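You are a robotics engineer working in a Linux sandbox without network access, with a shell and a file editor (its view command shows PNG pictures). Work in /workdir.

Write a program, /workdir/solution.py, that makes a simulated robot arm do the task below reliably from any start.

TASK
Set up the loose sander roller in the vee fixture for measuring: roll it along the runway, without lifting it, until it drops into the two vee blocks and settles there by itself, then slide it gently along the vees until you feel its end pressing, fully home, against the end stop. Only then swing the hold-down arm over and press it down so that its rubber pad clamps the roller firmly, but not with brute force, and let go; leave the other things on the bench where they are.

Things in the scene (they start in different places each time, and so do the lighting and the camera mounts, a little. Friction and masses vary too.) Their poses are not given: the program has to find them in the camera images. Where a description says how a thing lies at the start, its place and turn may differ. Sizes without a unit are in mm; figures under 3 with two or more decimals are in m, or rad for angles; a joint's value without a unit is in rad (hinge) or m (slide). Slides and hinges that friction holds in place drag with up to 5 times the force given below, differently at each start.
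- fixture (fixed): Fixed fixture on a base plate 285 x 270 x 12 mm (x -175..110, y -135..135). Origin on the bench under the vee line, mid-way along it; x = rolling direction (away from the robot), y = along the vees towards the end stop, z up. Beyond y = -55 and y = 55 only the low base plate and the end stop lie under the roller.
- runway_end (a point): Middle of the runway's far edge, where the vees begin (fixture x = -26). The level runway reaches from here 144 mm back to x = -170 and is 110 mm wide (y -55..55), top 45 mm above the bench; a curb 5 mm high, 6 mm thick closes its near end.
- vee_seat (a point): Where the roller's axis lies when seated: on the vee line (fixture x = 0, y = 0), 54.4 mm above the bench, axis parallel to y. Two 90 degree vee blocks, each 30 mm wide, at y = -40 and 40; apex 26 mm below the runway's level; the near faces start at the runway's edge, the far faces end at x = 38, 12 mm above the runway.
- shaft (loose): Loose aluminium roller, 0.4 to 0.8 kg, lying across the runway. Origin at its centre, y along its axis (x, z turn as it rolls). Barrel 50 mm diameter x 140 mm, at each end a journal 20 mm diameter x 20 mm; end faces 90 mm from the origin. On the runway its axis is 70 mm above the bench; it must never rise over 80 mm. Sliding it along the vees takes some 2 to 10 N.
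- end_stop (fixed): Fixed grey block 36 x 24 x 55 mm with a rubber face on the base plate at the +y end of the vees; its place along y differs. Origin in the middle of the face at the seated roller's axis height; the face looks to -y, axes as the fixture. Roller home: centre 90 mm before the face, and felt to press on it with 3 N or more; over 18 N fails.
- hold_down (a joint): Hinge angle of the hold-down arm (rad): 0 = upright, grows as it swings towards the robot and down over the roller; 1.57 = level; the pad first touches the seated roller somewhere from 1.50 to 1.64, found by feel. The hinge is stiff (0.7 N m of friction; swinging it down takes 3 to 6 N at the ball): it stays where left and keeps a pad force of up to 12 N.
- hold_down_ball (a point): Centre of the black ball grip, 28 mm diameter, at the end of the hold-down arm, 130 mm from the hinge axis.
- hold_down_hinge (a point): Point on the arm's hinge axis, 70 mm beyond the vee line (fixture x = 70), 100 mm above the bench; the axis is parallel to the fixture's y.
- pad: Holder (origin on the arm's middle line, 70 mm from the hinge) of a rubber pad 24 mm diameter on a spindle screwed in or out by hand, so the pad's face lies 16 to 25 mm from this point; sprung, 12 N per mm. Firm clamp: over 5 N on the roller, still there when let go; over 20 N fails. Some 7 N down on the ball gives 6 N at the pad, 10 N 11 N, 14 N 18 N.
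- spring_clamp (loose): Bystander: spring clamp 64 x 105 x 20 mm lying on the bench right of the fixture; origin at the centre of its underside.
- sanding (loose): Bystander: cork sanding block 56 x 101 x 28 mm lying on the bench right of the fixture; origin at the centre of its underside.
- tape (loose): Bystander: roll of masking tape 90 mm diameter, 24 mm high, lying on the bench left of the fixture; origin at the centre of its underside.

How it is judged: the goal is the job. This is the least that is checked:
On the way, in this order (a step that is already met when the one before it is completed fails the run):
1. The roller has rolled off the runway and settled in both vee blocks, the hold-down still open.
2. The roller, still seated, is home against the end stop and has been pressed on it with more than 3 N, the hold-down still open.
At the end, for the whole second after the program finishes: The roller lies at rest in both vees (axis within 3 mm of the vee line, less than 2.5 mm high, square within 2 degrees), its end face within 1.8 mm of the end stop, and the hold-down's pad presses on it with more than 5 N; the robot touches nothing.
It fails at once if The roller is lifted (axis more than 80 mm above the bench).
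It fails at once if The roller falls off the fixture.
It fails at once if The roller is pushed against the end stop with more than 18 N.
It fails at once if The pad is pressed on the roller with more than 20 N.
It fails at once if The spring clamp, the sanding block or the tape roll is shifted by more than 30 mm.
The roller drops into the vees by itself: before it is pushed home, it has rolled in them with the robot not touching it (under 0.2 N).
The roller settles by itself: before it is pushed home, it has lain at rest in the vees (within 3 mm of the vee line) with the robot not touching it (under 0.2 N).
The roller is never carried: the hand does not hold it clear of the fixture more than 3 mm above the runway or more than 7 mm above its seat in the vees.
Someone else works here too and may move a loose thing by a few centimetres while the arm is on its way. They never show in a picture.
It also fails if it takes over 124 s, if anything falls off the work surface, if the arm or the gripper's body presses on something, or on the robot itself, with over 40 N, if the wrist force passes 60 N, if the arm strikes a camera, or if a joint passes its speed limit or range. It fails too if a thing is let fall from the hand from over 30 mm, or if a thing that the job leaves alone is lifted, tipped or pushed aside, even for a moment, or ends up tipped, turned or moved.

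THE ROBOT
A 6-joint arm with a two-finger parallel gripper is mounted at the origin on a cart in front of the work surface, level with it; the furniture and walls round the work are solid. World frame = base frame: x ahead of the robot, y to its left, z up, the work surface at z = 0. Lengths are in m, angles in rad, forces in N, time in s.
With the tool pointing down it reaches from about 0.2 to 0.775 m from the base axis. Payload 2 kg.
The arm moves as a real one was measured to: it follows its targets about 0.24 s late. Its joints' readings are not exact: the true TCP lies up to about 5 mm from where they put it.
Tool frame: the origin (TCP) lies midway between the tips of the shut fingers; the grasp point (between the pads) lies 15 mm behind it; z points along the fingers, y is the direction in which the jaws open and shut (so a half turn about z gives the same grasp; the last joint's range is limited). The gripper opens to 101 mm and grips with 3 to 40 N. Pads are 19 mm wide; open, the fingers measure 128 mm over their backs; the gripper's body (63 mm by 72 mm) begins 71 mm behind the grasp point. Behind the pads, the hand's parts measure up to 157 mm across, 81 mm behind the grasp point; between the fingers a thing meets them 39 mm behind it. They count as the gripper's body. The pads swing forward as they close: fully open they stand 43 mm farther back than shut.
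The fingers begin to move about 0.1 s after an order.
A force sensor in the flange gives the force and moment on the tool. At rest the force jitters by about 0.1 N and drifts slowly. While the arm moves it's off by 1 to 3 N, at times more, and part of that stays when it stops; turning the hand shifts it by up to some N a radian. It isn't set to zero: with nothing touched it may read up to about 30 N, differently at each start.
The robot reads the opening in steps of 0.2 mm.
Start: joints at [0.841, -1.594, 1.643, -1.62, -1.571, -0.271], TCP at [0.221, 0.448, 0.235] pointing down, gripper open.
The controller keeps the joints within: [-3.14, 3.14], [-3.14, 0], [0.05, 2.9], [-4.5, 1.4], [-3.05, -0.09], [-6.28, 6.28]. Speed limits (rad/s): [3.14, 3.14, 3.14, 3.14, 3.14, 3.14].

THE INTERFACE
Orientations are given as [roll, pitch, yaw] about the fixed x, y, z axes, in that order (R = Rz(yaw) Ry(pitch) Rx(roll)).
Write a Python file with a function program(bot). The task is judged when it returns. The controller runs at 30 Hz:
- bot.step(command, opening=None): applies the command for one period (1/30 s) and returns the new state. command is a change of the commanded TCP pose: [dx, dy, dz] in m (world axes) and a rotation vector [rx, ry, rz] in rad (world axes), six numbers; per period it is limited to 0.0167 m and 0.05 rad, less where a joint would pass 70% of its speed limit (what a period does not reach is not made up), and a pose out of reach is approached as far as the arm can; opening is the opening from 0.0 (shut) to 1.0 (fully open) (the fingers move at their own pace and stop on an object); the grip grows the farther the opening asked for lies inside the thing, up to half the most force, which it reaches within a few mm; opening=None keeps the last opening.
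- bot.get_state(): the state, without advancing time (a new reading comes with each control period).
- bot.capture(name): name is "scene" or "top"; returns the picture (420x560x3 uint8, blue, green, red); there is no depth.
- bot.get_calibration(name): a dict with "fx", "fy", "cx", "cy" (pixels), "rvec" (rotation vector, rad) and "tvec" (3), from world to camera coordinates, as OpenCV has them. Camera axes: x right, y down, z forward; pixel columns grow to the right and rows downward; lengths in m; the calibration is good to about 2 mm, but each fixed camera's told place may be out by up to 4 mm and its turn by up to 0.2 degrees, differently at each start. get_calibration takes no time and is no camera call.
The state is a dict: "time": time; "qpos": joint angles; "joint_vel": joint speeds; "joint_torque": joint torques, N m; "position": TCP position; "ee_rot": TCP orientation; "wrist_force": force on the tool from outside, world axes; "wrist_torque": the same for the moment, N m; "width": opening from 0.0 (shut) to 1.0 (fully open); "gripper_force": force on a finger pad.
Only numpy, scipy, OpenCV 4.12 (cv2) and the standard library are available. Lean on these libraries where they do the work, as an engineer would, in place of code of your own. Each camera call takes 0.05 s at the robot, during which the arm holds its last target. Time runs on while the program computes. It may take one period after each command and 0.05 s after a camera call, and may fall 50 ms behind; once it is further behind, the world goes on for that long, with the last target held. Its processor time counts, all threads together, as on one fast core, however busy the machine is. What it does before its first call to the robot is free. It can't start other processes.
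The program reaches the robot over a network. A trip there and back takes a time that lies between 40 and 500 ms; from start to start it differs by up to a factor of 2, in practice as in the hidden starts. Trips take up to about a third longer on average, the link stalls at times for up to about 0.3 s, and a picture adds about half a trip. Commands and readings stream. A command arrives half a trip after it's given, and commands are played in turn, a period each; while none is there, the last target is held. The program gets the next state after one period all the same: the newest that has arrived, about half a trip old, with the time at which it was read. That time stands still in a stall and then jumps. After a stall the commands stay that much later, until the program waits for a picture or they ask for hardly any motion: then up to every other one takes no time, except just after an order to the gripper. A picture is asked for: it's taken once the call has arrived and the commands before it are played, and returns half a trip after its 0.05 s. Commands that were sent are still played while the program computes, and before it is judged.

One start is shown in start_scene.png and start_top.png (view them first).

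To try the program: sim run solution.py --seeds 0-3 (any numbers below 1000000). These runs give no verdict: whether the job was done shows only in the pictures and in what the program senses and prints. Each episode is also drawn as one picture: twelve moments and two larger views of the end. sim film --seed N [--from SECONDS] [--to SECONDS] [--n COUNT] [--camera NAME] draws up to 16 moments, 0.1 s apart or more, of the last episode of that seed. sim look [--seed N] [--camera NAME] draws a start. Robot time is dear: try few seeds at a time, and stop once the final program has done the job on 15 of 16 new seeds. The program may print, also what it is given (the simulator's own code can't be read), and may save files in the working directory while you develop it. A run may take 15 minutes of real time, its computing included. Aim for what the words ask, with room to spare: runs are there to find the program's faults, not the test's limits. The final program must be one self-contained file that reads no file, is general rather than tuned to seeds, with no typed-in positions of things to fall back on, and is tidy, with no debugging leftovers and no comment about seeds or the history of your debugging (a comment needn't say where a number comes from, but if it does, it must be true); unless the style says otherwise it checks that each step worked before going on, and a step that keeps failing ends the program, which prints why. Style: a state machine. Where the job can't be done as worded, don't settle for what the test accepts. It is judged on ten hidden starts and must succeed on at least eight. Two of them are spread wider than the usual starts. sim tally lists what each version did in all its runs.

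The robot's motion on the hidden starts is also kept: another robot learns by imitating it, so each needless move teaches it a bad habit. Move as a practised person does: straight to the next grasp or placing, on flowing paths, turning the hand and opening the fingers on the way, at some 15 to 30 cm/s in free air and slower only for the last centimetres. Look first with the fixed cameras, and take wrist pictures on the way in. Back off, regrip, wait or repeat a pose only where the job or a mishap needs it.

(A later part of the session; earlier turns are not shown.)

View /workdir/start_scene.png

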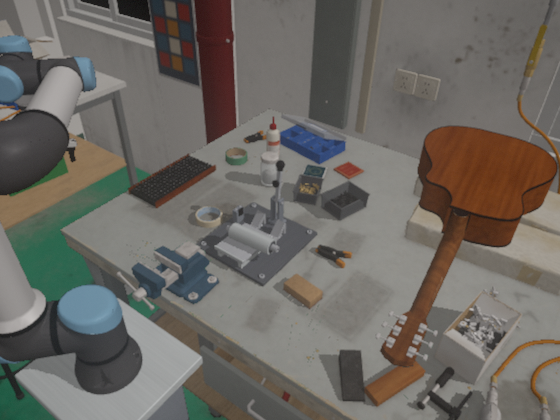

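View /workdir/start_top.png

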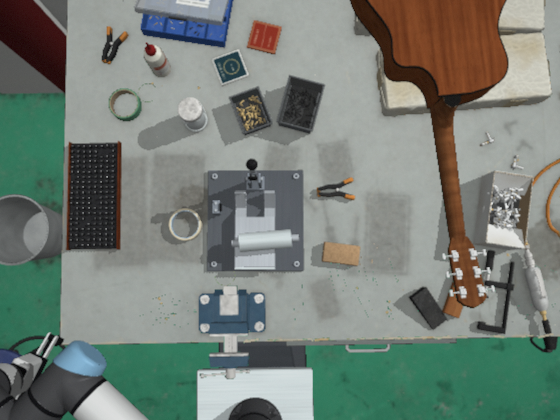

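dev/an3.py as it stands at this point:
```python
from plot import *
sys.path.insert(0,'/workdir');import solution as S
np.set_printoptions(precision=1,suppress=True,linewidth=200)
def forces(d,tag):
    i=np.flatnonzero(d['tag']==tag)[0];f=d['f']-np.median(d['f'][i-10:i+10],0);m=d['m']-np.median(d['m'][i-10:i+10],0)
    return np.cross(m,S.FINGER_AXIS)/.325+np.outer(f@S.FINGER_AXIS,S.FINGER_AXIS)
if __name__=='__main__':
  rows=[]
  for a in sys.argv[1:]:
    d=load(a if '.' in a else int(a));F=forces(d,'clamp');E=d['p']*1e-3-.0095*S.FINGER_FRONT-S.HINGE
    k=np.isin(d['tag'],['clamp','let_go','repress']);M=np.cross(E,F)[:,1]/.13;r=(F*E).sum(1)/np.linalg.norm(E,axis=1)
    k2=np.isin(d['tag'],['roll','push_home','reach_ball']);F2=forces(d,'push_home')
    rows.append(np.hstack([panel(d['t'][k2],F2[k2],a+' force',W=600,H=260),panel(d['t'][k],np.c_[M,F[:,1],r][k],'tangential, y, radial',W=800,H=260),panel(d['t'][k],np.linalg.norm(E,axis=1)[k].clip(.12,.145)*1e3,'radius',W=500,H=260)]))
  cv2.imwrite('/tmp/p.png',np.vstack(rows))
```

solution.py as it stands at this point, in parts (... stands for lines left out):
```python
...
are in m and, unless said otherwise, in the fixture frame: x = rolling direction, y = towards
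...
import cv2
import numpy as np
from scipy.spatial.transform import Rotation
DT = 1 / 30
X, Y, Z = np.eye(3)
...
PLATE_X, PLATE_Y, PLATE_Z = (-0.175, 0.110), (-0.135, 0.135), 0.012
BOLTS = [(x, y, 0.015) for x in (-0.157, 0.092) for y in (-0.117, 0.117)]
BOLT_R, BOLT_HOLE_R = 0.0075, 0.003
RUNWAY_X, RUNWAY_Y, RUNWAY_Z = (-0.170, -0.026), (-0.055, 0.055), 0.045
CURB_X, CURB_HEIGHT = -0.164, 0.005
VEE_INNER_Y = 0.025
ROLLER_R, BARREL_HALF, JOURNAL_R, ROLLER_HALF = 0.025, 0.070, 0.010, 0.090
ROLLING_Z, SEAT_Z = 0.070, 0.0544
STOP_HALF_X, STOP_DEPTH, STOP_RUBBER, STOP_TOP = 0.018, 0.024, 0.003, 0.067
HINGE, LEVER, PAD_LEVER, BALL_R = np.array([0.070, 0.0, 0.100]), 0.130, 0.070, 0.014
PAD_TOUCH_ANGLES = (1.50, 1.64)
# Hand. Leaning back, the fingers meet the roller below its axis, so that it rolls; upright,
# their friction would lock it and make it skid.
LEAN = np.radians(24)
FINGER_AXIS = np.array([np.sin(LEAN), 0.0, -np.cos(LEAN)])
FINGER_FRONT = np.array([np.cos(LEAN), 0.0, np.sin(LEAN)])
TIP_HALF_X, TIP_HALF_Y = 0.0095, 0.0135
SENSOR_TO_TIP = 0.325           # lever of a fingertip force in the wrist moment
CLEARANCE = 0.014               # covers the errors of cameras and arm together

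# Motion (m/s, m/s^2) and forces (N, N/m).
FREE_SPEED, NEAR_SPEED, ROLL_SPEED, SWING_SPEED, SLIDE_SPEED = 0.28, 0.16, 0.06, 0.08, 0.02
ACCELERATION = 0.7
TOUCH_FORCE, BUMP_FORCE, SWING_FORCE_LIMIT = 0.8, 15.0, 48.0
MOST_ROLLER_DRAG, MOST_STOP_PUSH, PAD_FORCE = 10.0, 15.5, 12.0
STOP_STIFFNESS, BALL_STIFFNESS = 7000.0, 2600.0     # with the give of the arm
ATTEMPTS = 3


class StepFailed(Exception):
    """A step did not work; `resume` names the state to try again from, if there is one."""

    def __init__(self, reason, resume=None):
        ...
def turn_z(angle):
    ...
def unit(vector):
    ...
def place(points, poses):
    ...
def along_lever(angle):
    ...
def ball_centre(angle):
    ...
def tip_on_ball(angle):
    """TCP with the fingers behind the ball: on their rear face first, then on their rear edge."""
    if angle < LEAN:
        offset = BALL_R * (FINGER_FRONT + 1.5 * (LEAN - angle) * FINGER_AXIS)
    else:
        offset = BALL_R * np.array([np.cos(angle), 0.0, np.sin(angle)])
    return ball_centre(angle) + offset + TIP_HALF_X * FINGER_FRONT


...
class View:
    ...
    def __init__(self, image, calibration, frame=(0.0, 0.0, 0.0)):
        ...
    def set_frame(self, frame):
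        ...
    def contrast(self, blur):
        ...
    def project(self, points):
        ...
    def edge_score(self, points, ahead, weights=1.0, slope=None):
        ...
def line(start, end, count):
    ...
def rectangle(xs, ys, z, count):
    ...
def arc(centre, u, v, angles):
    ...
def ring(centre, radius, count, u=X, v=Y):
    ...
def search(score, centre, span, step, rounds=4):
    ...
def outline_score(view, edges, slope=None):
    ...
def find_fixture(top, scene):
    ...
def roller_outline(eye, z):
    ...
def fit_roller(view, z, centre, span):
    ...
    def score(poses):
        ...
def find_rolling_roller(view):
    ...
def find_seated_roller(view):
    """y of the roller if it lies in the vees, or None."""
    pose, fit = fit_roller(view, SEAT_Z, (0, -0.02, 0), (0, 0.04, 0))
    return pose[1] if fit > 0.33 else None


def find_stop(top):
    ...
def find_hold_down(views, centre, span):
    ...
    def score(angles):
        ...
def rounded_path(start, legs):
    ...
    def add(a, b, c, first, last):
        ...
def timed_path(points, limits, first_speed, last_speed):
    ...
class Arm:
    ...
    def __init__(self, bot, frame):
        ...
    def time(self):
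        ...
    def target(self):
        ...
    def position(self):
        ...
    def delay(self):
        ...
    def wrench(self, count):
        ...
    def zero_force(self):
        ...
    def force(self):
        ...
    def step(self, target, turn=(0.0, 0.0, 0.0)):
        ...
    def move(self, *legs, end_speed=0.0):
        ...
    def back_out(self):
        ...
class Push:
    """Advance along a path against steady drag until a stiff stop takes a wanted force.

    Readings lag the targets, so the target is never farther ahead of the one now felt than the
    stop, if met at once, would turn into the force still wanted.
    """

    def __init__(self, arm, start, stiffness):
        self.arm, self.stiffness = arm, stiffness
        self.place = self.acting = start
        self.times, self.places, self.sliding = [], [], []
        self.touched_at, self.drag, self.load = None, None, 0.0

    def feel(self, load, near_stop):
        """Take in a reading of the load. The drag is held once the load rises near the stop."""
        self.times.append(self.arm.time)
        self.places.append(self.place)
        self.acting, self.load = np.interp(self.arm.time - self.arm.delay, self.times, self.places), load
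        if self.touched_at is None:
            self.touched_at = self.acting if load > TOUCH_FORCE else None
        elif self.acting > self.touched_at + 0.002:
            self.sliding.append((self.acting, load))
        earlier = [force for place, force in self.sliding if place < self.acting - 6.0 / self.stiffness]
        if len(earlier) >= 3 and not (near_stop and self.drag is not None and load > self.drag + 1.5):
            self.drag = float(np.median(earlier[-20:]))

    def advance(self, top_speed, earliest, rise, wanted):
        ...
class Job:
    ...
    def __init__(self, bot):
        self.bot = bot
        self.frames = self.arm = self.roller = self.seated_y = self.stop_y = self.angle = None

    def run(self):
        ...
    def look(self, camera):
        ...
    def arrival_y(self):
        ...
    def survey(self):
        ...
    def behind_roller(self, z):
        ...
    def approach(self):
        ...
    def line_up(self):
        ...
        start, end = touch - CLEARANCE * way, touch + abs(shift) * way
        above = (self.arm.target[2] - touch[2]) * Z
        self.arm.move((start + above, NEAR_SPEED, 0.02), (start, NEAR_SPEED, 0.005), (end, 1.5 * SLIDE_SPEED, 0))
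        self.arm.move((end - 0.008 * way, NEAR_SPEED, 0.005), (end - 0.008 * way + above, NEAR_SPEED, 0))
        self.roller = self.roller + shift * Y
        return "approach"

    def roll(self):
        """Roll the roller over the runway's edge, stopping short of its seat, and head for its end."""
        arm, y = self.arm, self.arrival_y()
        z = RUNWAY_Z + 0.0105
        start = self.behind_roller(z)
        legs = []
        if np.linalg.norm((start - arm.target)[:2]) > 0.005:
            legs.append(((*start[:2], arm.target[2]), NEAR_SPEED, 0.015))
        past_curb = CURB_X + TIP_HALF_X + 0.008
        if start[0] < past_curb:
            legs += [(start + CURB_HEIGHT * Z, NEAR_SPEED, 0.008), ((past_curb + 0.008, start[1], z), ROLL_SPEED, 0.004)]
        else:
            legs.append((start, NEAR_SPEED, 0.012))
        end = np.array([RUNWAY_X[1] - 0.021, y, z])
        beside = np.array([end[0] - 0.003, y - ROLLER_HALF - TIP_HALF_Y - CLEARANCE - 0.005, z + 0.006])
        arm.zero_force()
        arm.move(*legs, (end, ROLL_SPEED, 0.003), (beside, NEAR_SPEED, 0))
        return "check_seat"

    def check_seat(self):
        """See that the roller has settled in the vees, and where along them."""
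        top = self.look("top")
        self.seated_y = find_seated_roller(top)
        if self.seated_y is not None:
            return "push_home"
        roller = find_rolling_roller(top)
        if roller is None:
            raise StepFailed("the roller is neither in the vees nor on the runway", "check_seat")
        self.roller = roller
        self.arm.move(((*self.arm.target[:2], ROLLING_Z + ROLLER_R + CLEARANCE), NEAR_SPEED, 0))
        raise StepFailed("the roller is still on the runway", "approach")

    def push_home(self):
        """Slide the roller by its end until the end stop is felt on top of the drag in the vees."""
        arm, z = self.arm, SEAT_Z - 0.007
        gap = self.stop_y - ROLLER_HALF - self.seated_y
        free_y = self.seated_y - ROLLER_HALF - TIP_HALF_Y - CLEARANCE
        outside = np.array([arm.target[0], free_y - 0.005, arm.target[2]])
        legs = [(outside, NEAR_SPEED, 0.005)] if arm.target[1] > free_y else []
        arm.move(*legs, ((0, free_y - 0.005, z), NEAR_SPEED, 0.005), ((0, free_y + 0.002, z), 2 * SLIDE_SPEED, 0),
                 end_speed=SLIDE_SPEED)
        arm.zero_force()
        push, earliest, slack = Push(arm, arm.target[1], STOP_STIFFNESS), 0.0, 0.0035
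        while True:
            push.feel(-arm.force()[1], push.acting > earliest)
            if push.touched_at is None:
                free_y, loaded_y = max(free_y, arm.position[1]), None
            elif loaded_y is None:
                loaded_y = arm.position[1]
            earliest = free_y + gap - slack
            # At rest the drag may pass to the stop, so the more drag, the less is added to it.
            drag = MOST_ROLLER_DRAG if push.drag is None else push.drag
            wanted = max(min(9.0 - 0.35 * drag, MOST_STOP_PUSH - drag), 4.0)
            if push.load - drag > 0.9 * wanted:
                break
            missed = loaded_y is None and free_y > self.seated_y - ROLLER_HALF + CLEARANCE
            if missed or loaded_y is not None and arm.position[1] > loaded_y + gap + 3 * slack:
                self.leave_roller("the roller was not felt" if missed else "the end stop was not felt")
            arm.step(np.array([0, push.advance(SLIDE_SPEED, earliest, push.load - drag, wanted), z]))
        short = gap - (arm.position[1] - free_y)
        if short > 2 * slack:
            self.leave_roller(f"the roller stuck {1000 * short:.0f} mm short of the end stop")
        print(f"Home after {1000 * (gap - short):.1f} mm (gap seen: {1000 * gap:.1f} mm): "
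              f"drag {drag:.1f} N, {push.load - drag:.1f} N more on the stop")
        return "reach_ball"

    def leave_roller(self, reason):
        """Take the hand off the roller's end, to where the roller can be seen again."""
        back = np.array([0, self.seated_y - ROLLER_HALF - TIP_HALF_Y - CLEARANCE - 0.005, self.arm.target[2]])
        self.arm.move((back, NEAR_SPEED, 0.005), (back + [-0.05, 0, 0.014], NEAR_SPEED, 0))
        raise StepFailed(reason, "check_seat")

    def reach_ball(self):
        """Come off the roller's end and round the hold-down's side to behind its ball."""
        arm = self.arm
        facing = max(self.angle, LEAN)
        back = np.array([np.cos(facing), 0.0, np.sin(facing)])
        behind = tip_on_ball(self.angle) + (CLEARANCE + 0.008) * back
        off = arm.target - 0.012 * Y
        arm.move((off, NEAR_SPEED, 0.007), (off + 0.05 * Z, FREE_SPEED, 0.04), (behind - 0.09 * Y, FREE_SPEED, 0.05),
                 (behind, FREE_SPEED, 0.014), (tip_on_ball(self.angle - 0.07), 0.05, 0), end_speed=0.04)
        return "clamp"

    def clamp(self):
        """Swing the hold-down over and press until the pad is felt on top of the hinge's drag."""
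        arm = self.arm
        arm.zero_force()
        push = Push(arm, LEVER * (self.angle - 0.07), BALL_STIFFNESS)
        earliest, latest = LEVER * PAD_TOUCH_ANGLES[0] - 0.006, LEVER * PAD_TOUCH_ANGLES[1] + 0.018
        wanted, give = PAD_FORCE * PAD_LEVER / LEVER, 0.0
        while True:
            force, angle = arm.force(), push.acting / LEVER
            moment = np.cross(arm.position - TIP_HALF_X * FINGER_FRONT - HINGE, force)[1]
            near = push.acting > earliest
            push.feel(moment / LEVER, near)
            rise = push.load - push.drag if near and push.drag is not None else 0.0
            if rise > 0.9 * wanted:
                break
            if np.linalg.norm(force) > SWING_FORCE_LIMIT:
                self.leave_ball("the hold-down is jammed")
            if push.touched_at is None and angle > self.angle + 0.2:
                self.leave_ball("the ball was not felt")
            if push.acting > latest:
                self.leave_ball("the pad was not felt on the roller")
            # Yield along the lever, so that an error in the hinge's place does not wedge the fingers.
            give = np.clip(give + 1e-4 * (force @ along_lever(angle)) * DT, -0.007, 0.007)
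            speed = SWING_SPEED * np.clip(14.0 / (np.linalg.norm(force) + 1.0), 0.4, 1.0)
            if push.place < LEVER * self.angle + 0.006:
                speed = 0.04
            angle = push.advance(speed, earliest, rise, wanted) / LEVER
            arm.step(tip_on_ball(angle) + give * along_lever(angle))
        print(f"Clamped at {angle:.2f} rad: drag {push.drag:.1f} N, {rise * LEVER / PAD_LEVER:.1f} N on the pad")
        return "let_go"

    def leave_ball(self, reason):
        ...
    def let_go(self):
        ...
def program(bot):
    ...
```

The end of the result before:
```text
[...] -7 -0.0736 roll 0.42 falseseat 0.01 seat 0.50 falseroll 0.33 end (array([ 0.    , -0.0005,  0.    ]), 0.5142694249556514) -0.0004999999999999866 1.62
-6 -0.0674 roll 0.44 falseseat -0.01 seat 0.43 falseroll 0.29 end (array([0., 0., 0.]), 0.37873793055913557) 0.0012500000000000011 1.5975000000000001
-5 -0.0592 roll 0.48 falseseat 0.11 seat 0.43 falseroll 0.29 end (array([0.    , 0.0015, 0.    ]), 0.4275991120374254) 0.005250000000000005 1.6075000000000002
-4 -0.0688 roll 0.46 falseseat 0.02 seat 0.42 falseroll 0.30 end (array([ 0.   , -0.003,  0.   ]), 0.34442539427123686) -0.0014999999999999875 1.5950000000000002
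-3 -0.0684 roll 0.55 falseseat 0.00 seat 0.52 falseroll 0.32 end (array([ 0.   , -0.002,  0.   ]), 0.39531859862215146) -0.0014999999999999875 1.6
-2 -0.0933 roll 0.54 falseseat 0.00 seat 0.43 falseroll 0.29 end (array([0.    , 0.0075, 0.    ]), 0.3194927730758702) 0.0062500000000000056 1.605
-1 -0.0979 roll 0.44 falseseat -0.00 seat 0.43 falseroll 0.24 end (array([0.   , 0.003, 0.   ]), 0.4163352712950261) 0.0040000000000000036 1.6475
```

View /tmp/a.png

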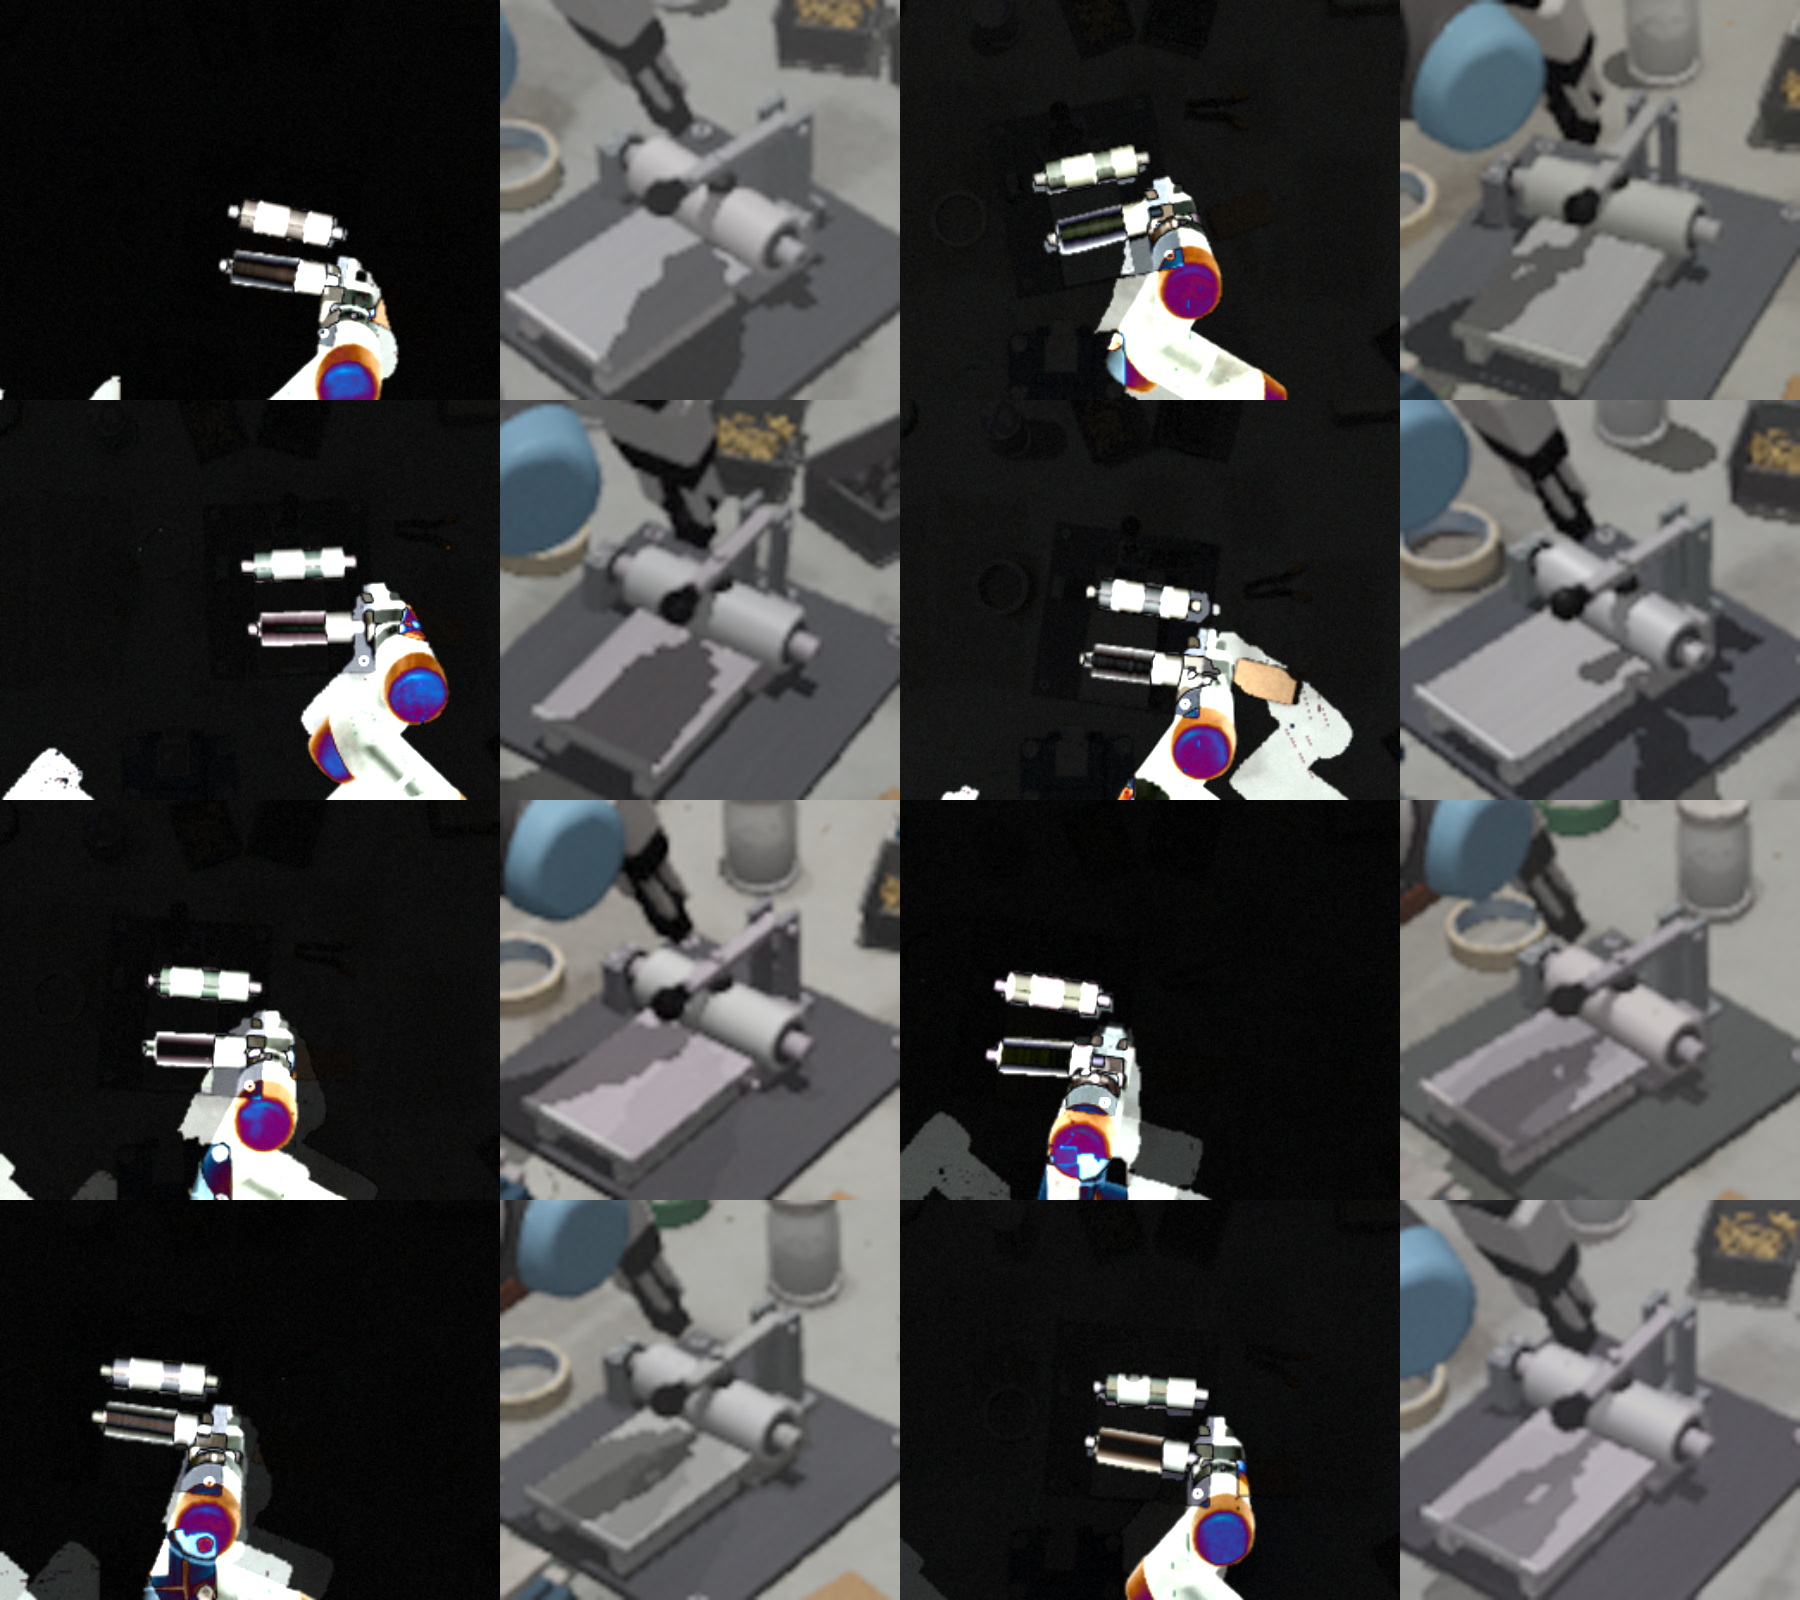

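```bash
cd /workdir/dev; cat > an5.py <<'E'
from an3 import *
from solution import *
for a in sys.argv[1:]:
    d=load(int(a));P=d['pics'];v=View(*P[0][2:]);fr=find_fixture(v,View(*P[1][2:]));v.set_frame(fr['top']);w=View(*P[1][2:],fr['scene'])
    tops=[p for p in P if p[0]=='top'];sy=find_seated_roller(View(*tops[-1][2:],fr['top']));h=find_hold_down([v,w],0,.5)
    i0=np.flatnonzero(d['tag']=='push_home')[0];dc=np.diff(d['c'],axis=0)
    i1=i0+np.flatnonzero(d['c'][i0:,0]>-1e-3)[0]+3
    m=d['m']-np.median(d['m'][i1-19:i1+1],0);fy=-np.cross(m,FINGER_AXIS)[:,1]/.325
    j=i1+np.flatnonzero(fy[i1:]>.7)[0]
    F=forces(d,'clamp');k0=np.flatnonzero(d['tag']=='clamp')[0];k=k0+np.flatnonzero(F[k0:,0]>3)[0]
    e=(d['p'][k-1]-tip_on_ball(h)*1e3)@FINGER_FRONT
    kk=np.isin(d['tag'],['push_home','reach_ball']);kk[k0-15:]=False
    r=np.flatnonzero(d['tag']=='roll');Fr=forces(d,'push_home')
    print(a,'%.4f'%P[0][3]['tvec'][0],'noise %.2f %.2f'%(fy[i1:j-1].min(),fy[i1:j-1].max()),'yerr %.1f'%(d['p'][j-1,1]-(sy-.1035)*1e3),'ball err %.1f'%e,'scene-top',((fr['scene']-fr['top'])[:2]*1e3),'peak push %.1f'%fy[kk].max(),'roll peak %.1f'%np.abs(Fr[r[10:],0]).max(),'max gap %.2f'%np.diff(d['t'][i1:]).max())
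E
python3 an5.py -8 -7 -6 -5 -4 -3 -2 -1
```

```text
-8 -0.0661 noise -0.01 0.11 yerr 2.6 ball err -4.8 scene-top [-1.9  2. ] peak push 9.5 roll peak 1.7 max gap 0.26
-7 -0.0736 noise -0.04 0.06 yerr 0.1 ball err -2.0 scene-top [ 7.2 -1.9] peak push 10.0 roll peak 2.3 max gap 0.12
Traceback (most recent call last):
  File "/workdir/dev/an5.py", line 9, in <module>
    j=i1+np.flatnonzero(fy[i1:]>.7)[0]
         ~~~~~~~~~~~~~~~~~~~~~~~~~~^^^
IndexError: index 0 is out of bounds for axis 0 with size 0
```

```bash
cd /workdir/dev; sed -i 's/>-1e-3)/>-.1)/' an5.py; python3 an5.py -8 -7 -6 -5 -4 -3 -2 -1
```

```text
-8 -0.0661 noise -0.02 0.11 yerr 2.6 ball err -4.8 scene-top [-1.9  2. ] peak push 9.5 roll peak 1.7 max gap 0.26
-7 -0.0736 noise -0.05 0.05 yerr 0.1 ball err -2.0 scene-top [ 7.2 -1.9] peak push 10.0 roll peak 2.3 max gap 0.12
-6 -0.0674 noise -0.08 0.00 yerr 6.2 ball err -1.0 scene-top [2. 5.] peak push 9.8 roll peak 2.2 max gap 0.40
-5 -0.0592 noise -0.08 0.05 yerr 0.3 ball err -2.8 scene-top [-3.2  6.3] peak push 9.7 roll peak 2.3 max gap 0.38
-4 -0.0688 noise -0.05 0.09 yerr 3.8 ball err -1.6 scene-top [2.1 1.8] peak push 9.9 roll peak 4.5 max gap 0.13
-3 -0.0684 noise -0.04 0.08 yerr 2.4 ball err 1.7 scene-top [1.  2.3] peak push 9.7 roll peak 1.1 max gap 0.12
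-2 -0.0933 noise -0.01 0.16 yerr 2.8 ball err -2.6 scene-top [-4.9 -2.4] peak push 9.3 roll peak 2.4 max gap 0.29
-1 -0.0979 noise -0.03 0.10 yerr 4.1 ball err -3.8 scene-top [4.  6.2] peak push 9.8 roll peak 3.8 max gap 0.22
```

```bash
cd /workdir; python3 - <<'E'
s=open('solution.py').read()
def rep(a,b):
    global s
    assert s.count(a)==1,a
    s=s.replace(a,b)
rep("TOUCH_FORCE, BUMP_FORCE, SWING_FORCE_LIMIT = 0.8, 15.0, 48.0\nMOST_ROLLER_DRAG, MOST_STOP_PUSH, PAD_FORCE = 10.0, 15.5, 12.0\nSTOP_STIFFNESS, BALL_STIFFNESS = 7000.0, 2600.0 ",
    "ROLLER_TOUCH, BALL_TOUCH, BUMP_FORCE, SWING_FORCE_LIMIT = 0.5, 2.0, 15.0, 48.0\nUNMEASURED_DRAG, MOST_STOP_PUSH, PAD_FORCE = 8.0, 15.5, 12.0\nSTOP_STIFFNESS, BALL_STIFFNESS = 6400.0, 2400.0 ")
rep("""        offset = BALL_R * np.array([np.cos(angle), 0.0, np.sin(angle)])
""","""        normal = angle + 0.12 * (angle - LEAN)      # ends just past the ball's top, where it cannot slip off
        offset = BALL_R * np.array([np.cos(normal), 0.0, np.sin(normal)])
""")
rep("pose[1] if fit > 0.33 else None","pose[1] if fit > 0.25 else None")
rep("def __init__(self, arm, start, stiffness):\n        self.arm, self.stiffness = arm, stiffness","def __init__(self, arm, start, touch, stiffness):\n        self.arm, self.touch, self.stiffness = arm, touch, stiffness")
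rep("load > TOUCH_FORCE","load > self.touch")
rep("self.stop_y = self.angle = None\n","self.stop_y = self.angle = None\n        self.y_error = 0.0      # where the hand felt the end stop, less where the cameras saw it\n")
a=s.index("    def roll(self)");b=s.index("    def check_seat")
s=s[:a]+'''    def roll(self):
        """Roll the roller over the runway's edge, stopping short of its seat, and head for its end."""
        arm, y = self.arm, self.arrival_y()
        z = RUNWAY_Z + 0.0105
        start, end = self.behind_roller(z), np.array([RUNWAY_X[1] - 0.021, y, z])
        legs = []
        if np.linalg.norm((start - arm.target)[:2]) > 0.005:
            legs.append(((*start[:2], arm.target[2]), NEAR_SPEED, 0.015))
        past_curb = CURB_X + TIP_HALF_X + 0.007
        if start[0] < past_curb:
            legs.append((start + CURB_HEIGHT * Z, NEAR_SPEED, 0.008))
            legs.append(((past_curb + 0.004, start[1], z + CURB_HEIGHT), ROLL_SPEED / 2, 0.004))
        else:
            legs.append((start, NEAR_SPEED, 0.008))
        # The roller is met slowly and then taken up to speed, so that it is not knocked askew.
        under_way = min(max(start[0] + 0.032, past_curb + 0.016), end[0] - 0.005)
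        legs.append(((under_way, start[1], z), ROLL_SPEED / 2, 0.014))
        beside = np.array([end[0] - 0.003, y - ROLLER_HALF - TIP_HALF_Y - CLEARANCE - 0.005, z + 0.006])
        arm.zero_force()
        arm.move(*legs, (end, ROLL_SPEED, 0.003), (beside, NEAR_SPEED, 0))
        return "check_seat"

'''+s[b:]
a=s.index("        push, earliest, slack = Push(");b=s.index("    def leave_roller")
s=s[:a]+'''        push = Push(arm, arm.target[1], ROLLER_TOUCH, STOP_STIFFNESS)
        slack, touched_y = 0.003, None
        while True:
            # The stop is expected one seen gap after the last place where the hand was still free.
            earliest = free_y + gap - slack
            push.feel(-arm.force()[1], push.acting > earliest)
            if push.touched_at is None:
                free_y = max(free_y, arm.position[1])
            elif touched_y is None:
                touched_y = arm.position[1]
            # At rest the drag may pass to the stop, so the more drag, the less is added to it.
            drag = UNMEASURED_DRAG if push.drag is None else push.drag
            wanted = max(min(9.0 - 0.35 * drag, MOST_STOP_PUSH - drag), 4.0)
            if push.load - drag > 0.9 * wanted:
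                break
            if touched_y is None and free_y > end_y + CLEARANCE:
                self.leave_roller("the roller was not felt")
            if touched_y is not None and arm.position[1] > touched_y + gap + 0.01:
                self.leave_roller("the end stop was not felt")
            arm.step(np.array([0, push.advance(SLIDE_SPEED, earliest, push.load - drag, wanted), z]))
        travel = arm.position[1] - free_y
        if travel < gap - 0.006:
            self.leave_roller(f"the roller stuck {1000 * (gap - travel):.0f} mm short of the end stop")
        self.y_error = arm.position[1] - (end_y + gap)
        print(f"Home after {1000 * travel:.1f} mm (gap seen: {1000 * gap:.1f} mm): "
              f"drag {drag:.1f} N, {push.load - drag:.1f} N more on the stop")
        return "reach_ball"

'''+s[b:]
rep("        free_y = self.seated_y - ROLLER_HALF - TIP_HALF_Y - CLEARANCE\n","        end_y = self.seated_y - ROLLER_HALF - TIP_HALF_Y\n        free_y = end_y - CLEARANCE\n")
rep("""    def reach_ball(self):""","""    def on_ball(self, angle):
        return tip_on_ball(angle) + 0.7 * self.y_error * Y

    def reach_ball(self):""")
rep("behind = tip_on_ball(self.angle)","behind = self.on_ball(self.angle)")
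rep("(tip_on_ball(self.angle - 0.07), 0.05, 0)","(self.on_ball(self.angle - SHORT_OF_BALL), 0.05, 0)")
rep("Push(arm, LEVER * (self.angle - 0.07), BALL_STIFFNESS)","Push(arm, LEVER * (self.angle - SHORT_OF_BALL), BALL_TOUCH, BALL_STIFFNESS)")
rep("arm.step(tip_on_ball(angle) +","arm.step(self.on_ball(angle) +")
rep("LEVER * PAD_TOUCH_ANGLES[0] - 0.006","LEVER * PAD_TOUCH_ANGLES[0] - 0.003")
rep("errors of cameras and arm together\n","errors of cameras and arm together\nSHORT_OF_BALL = 0.07            # hinge angle before the ball at which the swing begins\n")
open('solution.py','w').write(s)
E
python3 dev/mock.py; cat solution.py dev/wrap.py > dev/run.py; sim run dev/run.py --seeds 8-13 | grep -v -e drawn -e printed; cd dev; python3 an5.py -6 -5 -4 -3 -2 -1;python3 an3.py -6 -5 -4 -3 -2 -1
```

View /tmp/p.png

```text
Home after 25.2 mm (gap seen: 23.5 mm): drag 4.0 N, 7.0 N more on the stop
Clamped at 1.60 rad: drag 8.1 N, 11.3 N on the pad
Done: the roller is seated, home and clamped.
21.466666666666665 0.5333333333333332
seed 8: ran (11.19 s, 0.42 s of it while the program computed)
  peaks (forces smoothed over 0.04 s; joint_speed as a share of its limit): {'wrist_N': 1.15, 'joint_speed': 0.23}
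    frame [643.  35. 114.] scene-top [7.9 3.1] roller [-94.  -36.  -52.5] stop 89.8 hd -0.050
    relook [-94.  -36.  -52.5] arrive -39.6 delay 0.75
    seated None
    'check_seat' failed: the roller is neither in the vees nor on the runway
    seated None
    'check_seat' failed: the roller is neither in the vees nor on the runway
    seated None
    'check_seat' failed: the roller is neither in the vees nor on the runway
    Stopped at 'check_seat': no success in 3 attempts
    key -0.0709
seed 9: ran (29.7 s, 0.23 s of it while the program computed)
  peaks (forces smoothed over 0.04 s; joint_speed as a share of its limit): {'wrist_N': 16.07, 'joint_speed': 0.25}
    frame [619.  -4. 110.] scene-top [-2.1  5.4] roller [-73.5 -37.    0. ] stop 97.8 hd -0.115
    relook [-73.  -37.    7.5] arrive -36.6 delay 0.50
    seated -0.036000000000000004
    Home after 44.1 mm (gap seen: 43.8 mm): drag 2.3 N, 7.4 N more on the stop
    Clamped at 1.68 rad: drag 6.4 N, 12.0 N on the pad
    Stopped at 'let_go': the hand ran into something
    key -0.0657
seed 10: ran (25.89 s, 0.22 s of it while the program computed)
  peaks (forces smoothed over 0.04 s; joint_speed as a share of its limit): {'wrist_N': 13.5, 'joint_speed': 0.27}
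    frame [ 575.  -69. -143.] scene-top [5.4 3.1] roller [-76. -29.  60.] stop 85.5 hd -0.020
    relook [-75.5 -29.   60. ] arrive -26.0 delay 0.57
    seated -0.026000000000000002
    Home after 21.2 mm (gap seen: 21.5 mm): drag 1.5 N, 7.7 N more on the stop
    Clamped at 1.61 rad: drag 6.6 N, 11.0 N on the pad
    Done: the roller is seated, home and clamped.
    key -0.0827
seed 11: ran (28.42 s, 0.23 s of it while the program computed)
  peaks (forces smoothed over 0.04 s; joint_speed as a share of its limit): {'wrist_N': 13.35, 'joint_speed': 0.3}
    frame [ 569. -115. -187.] scene-top [0.9 1.3] roller [-103.5  -15.5  -15. ] stop 98.8 hd 0.045
    relook [-103.5  -15.5  -15. ] arrive -16.7 delay 0.57
    seated -0.0225
    Home after 30.4 mm (gap seen: 31.3 mm): drag 1.5 N, 7.7 N more on the stop
    Clamped at 1.60 rad: drag 5.6 N, 10.9 N on the pad
    Done: the roller is seated, home and clamped.
    key -0.0797
seed 12: ran (30.72 s, 0.2 s of it while the program computed)
  peaks (forces smoothed over 0.04 s; joint_speed as a share of its limit): {'wrist_N': 13.95, 'joint_speed': 0.26}
    frame [ 640.   95. -131.] scene-top [-2.6 -7.7] roller [-104.5  -18.5  -97.5] stop 86.0 hd 0.055
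    relook [-104.5  -18.5  -97.5] arrive -26.2 delay 0.63
    seated -0.026000000000000002
    Home after 23.9 mm (gap seen: 22.0 mm): drag 1.4 N, 7.7 N more on the stop
    Clamped at 1.66 rad: drag 6.2 N, 11.2 N on the pad
    Done: the roller is seated, home and clamped.
    key -0.0981
seed 13: ran (30.77 s, 0.2 s of it while the program computed)
  peaks (forces smoothed over 0.04 s; joint_speed as a share of its limit): {'wrist_N': 12.64, 'joint_speed': 0.29}
    frame [575. -46. -98.] scene-top [0.5 2.3] roller [-109.   -16.5  -45. ] stop 98.0 hd 0.158
    relook [-109.   -16.5  -45. ] arrive -20.2 delay 0.54
    seated -0.0235
    Home after 32.2 mm (gap seen: 31.5 mm): drag 2.3 N, 7.5 N more on the stop
    Clamped at 1.66 rad: drag 4.3 N, 11.2 N on the pad
    Done: the roller is seated, home and clamped.
    key -0.0579
6 run
Traceback (most recent call last):
  File "/workdir/dev/an5.py", line 6, in <module>
    i0=np.flatnonzero(d['tag']=='push_home')[0];dc=np.diff(d['c'],axis=0)
       ~~~~~~~~~~~~~~~~~~~~~~~~~~~~~~~~~~~~~^^^
IndexError: index 0 is out of bounds for axis 0 with size 0
Traceback (most recent call last):
  File "/workdir/dev/an3.py", line 10, in <module>
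    d=load(a if '.' in a else int(a));F=forces(d,'clamp');E=d['p']*1e-3-.0095*S.FINGER_FRONT-S.HINGE
                                        ~~~~~~^^^^^^^^^^^
  File "/workdir/dev/an3.py", line 5, in forces
    i=np.flatnonzero(d['tag']==tag)[0];f=d['f']-np.median(d['f'][i-10:i+10],0);m=d['m']-np.median(d['m'][i-10:i+10],0)
      ~~~~~~~~~~~~~~~~~~~~~~~~~~~~~^^^
IndexError: index 0 is out of bounds for axis 0 with size 0
```

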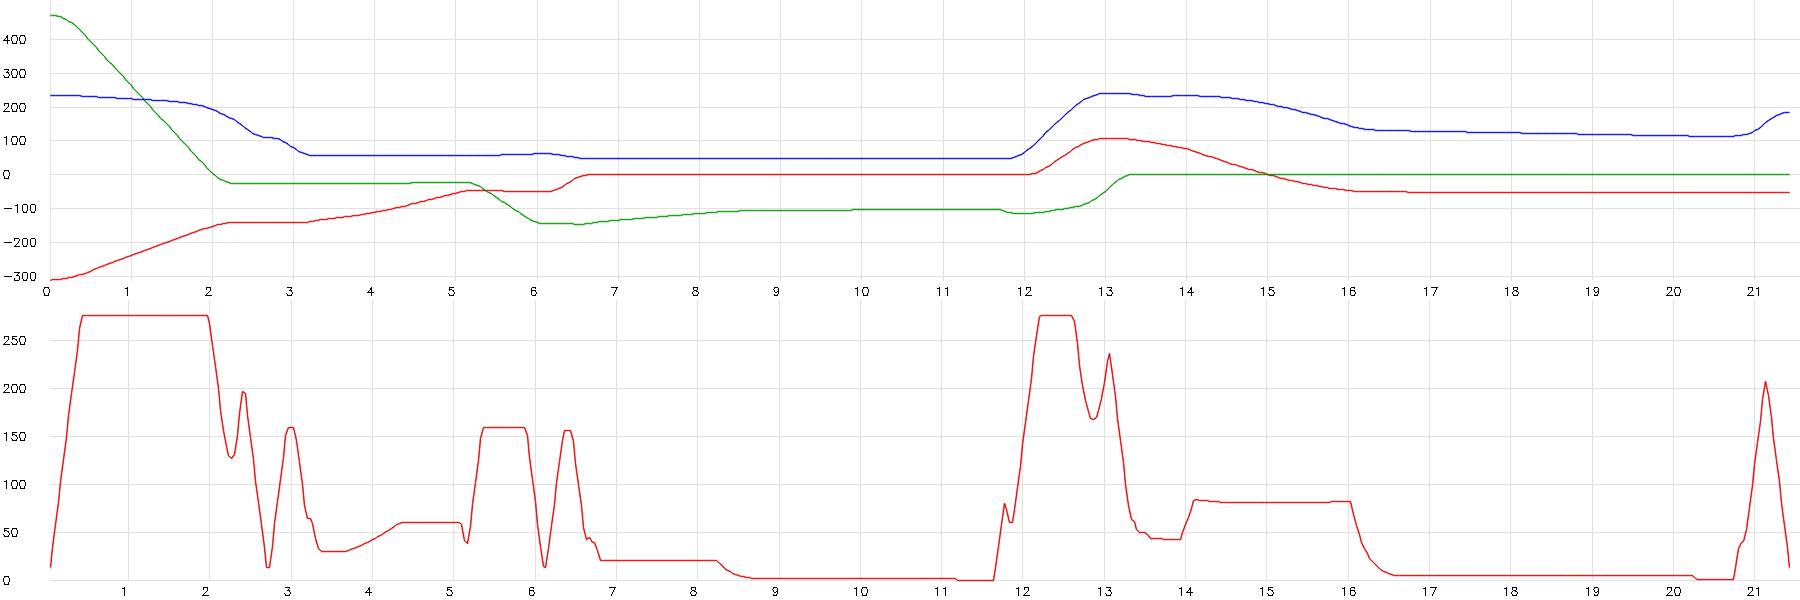

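```bash
cd /workdir; cat > dev/an6.py <<'E'
from an3 import *
d=load(sys.argv[1]);k=d['tag']=='roll';i=np.flatnonzero(k)[0]
m=d['m']-np.median(d['m'][i+3:i+14],0);F=np.cross(m,S.FINGER_AXIS)/.325
P=[cv2.resize(p[2][130:290,180:340],(480,480),interpolation=cv2.INTER_CUBIC) for p in d['pics'][:1]+d['pics'][2:5]]
while len(P)<4:P.append(P[0]*0)
cv2.imwrite('/tmp/a.png',np.vstack([np.hstack(P),panel(d['t'][k],F[k],W=1920),panel(d['t'][k],d['p'][k],W=1920)]))
E
cd dev; python3 an6.py _-0.0709; cd ..; sim film --seed 8 --from 5.5 --to 8.5 --n 16 --camera top
```

View /tmp/a.png

```text
picture: /workdir/pics/part_0_8.png
```

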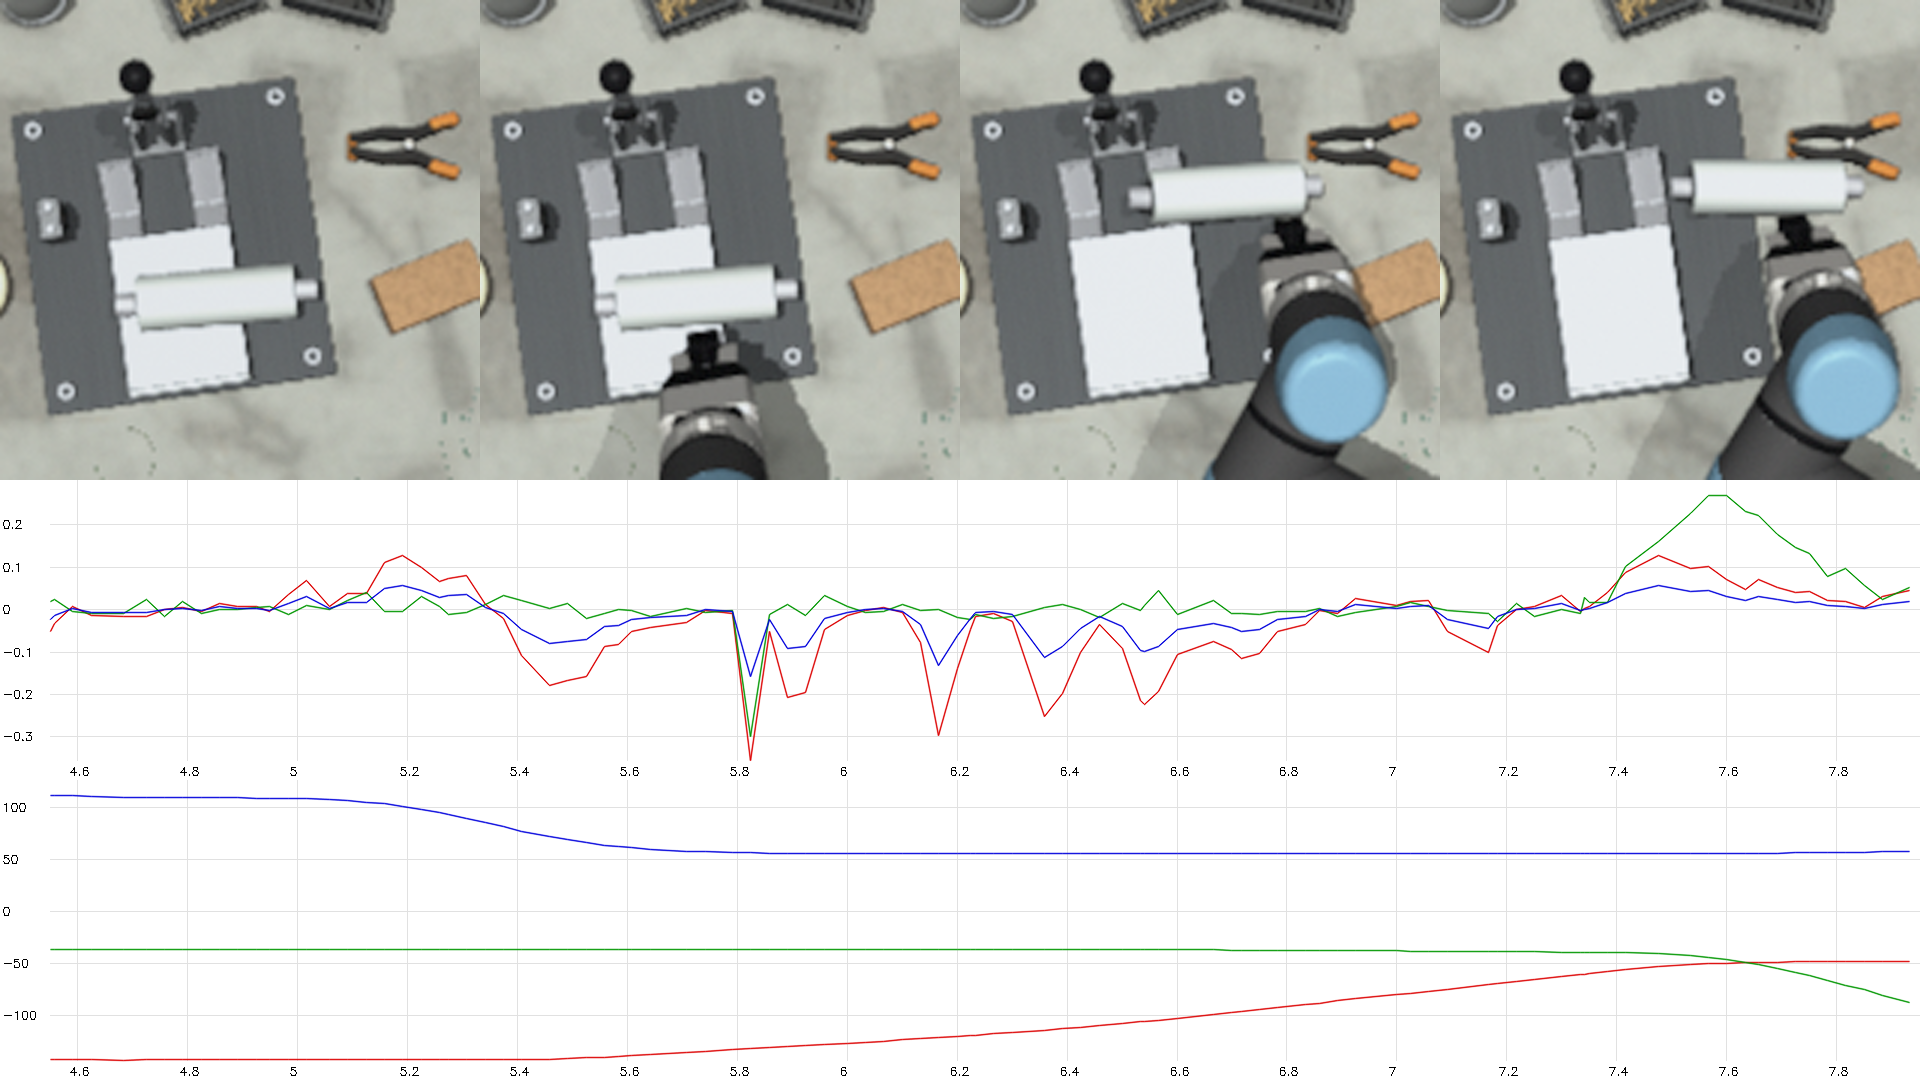

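View /workdir/pics/part_0_8.png

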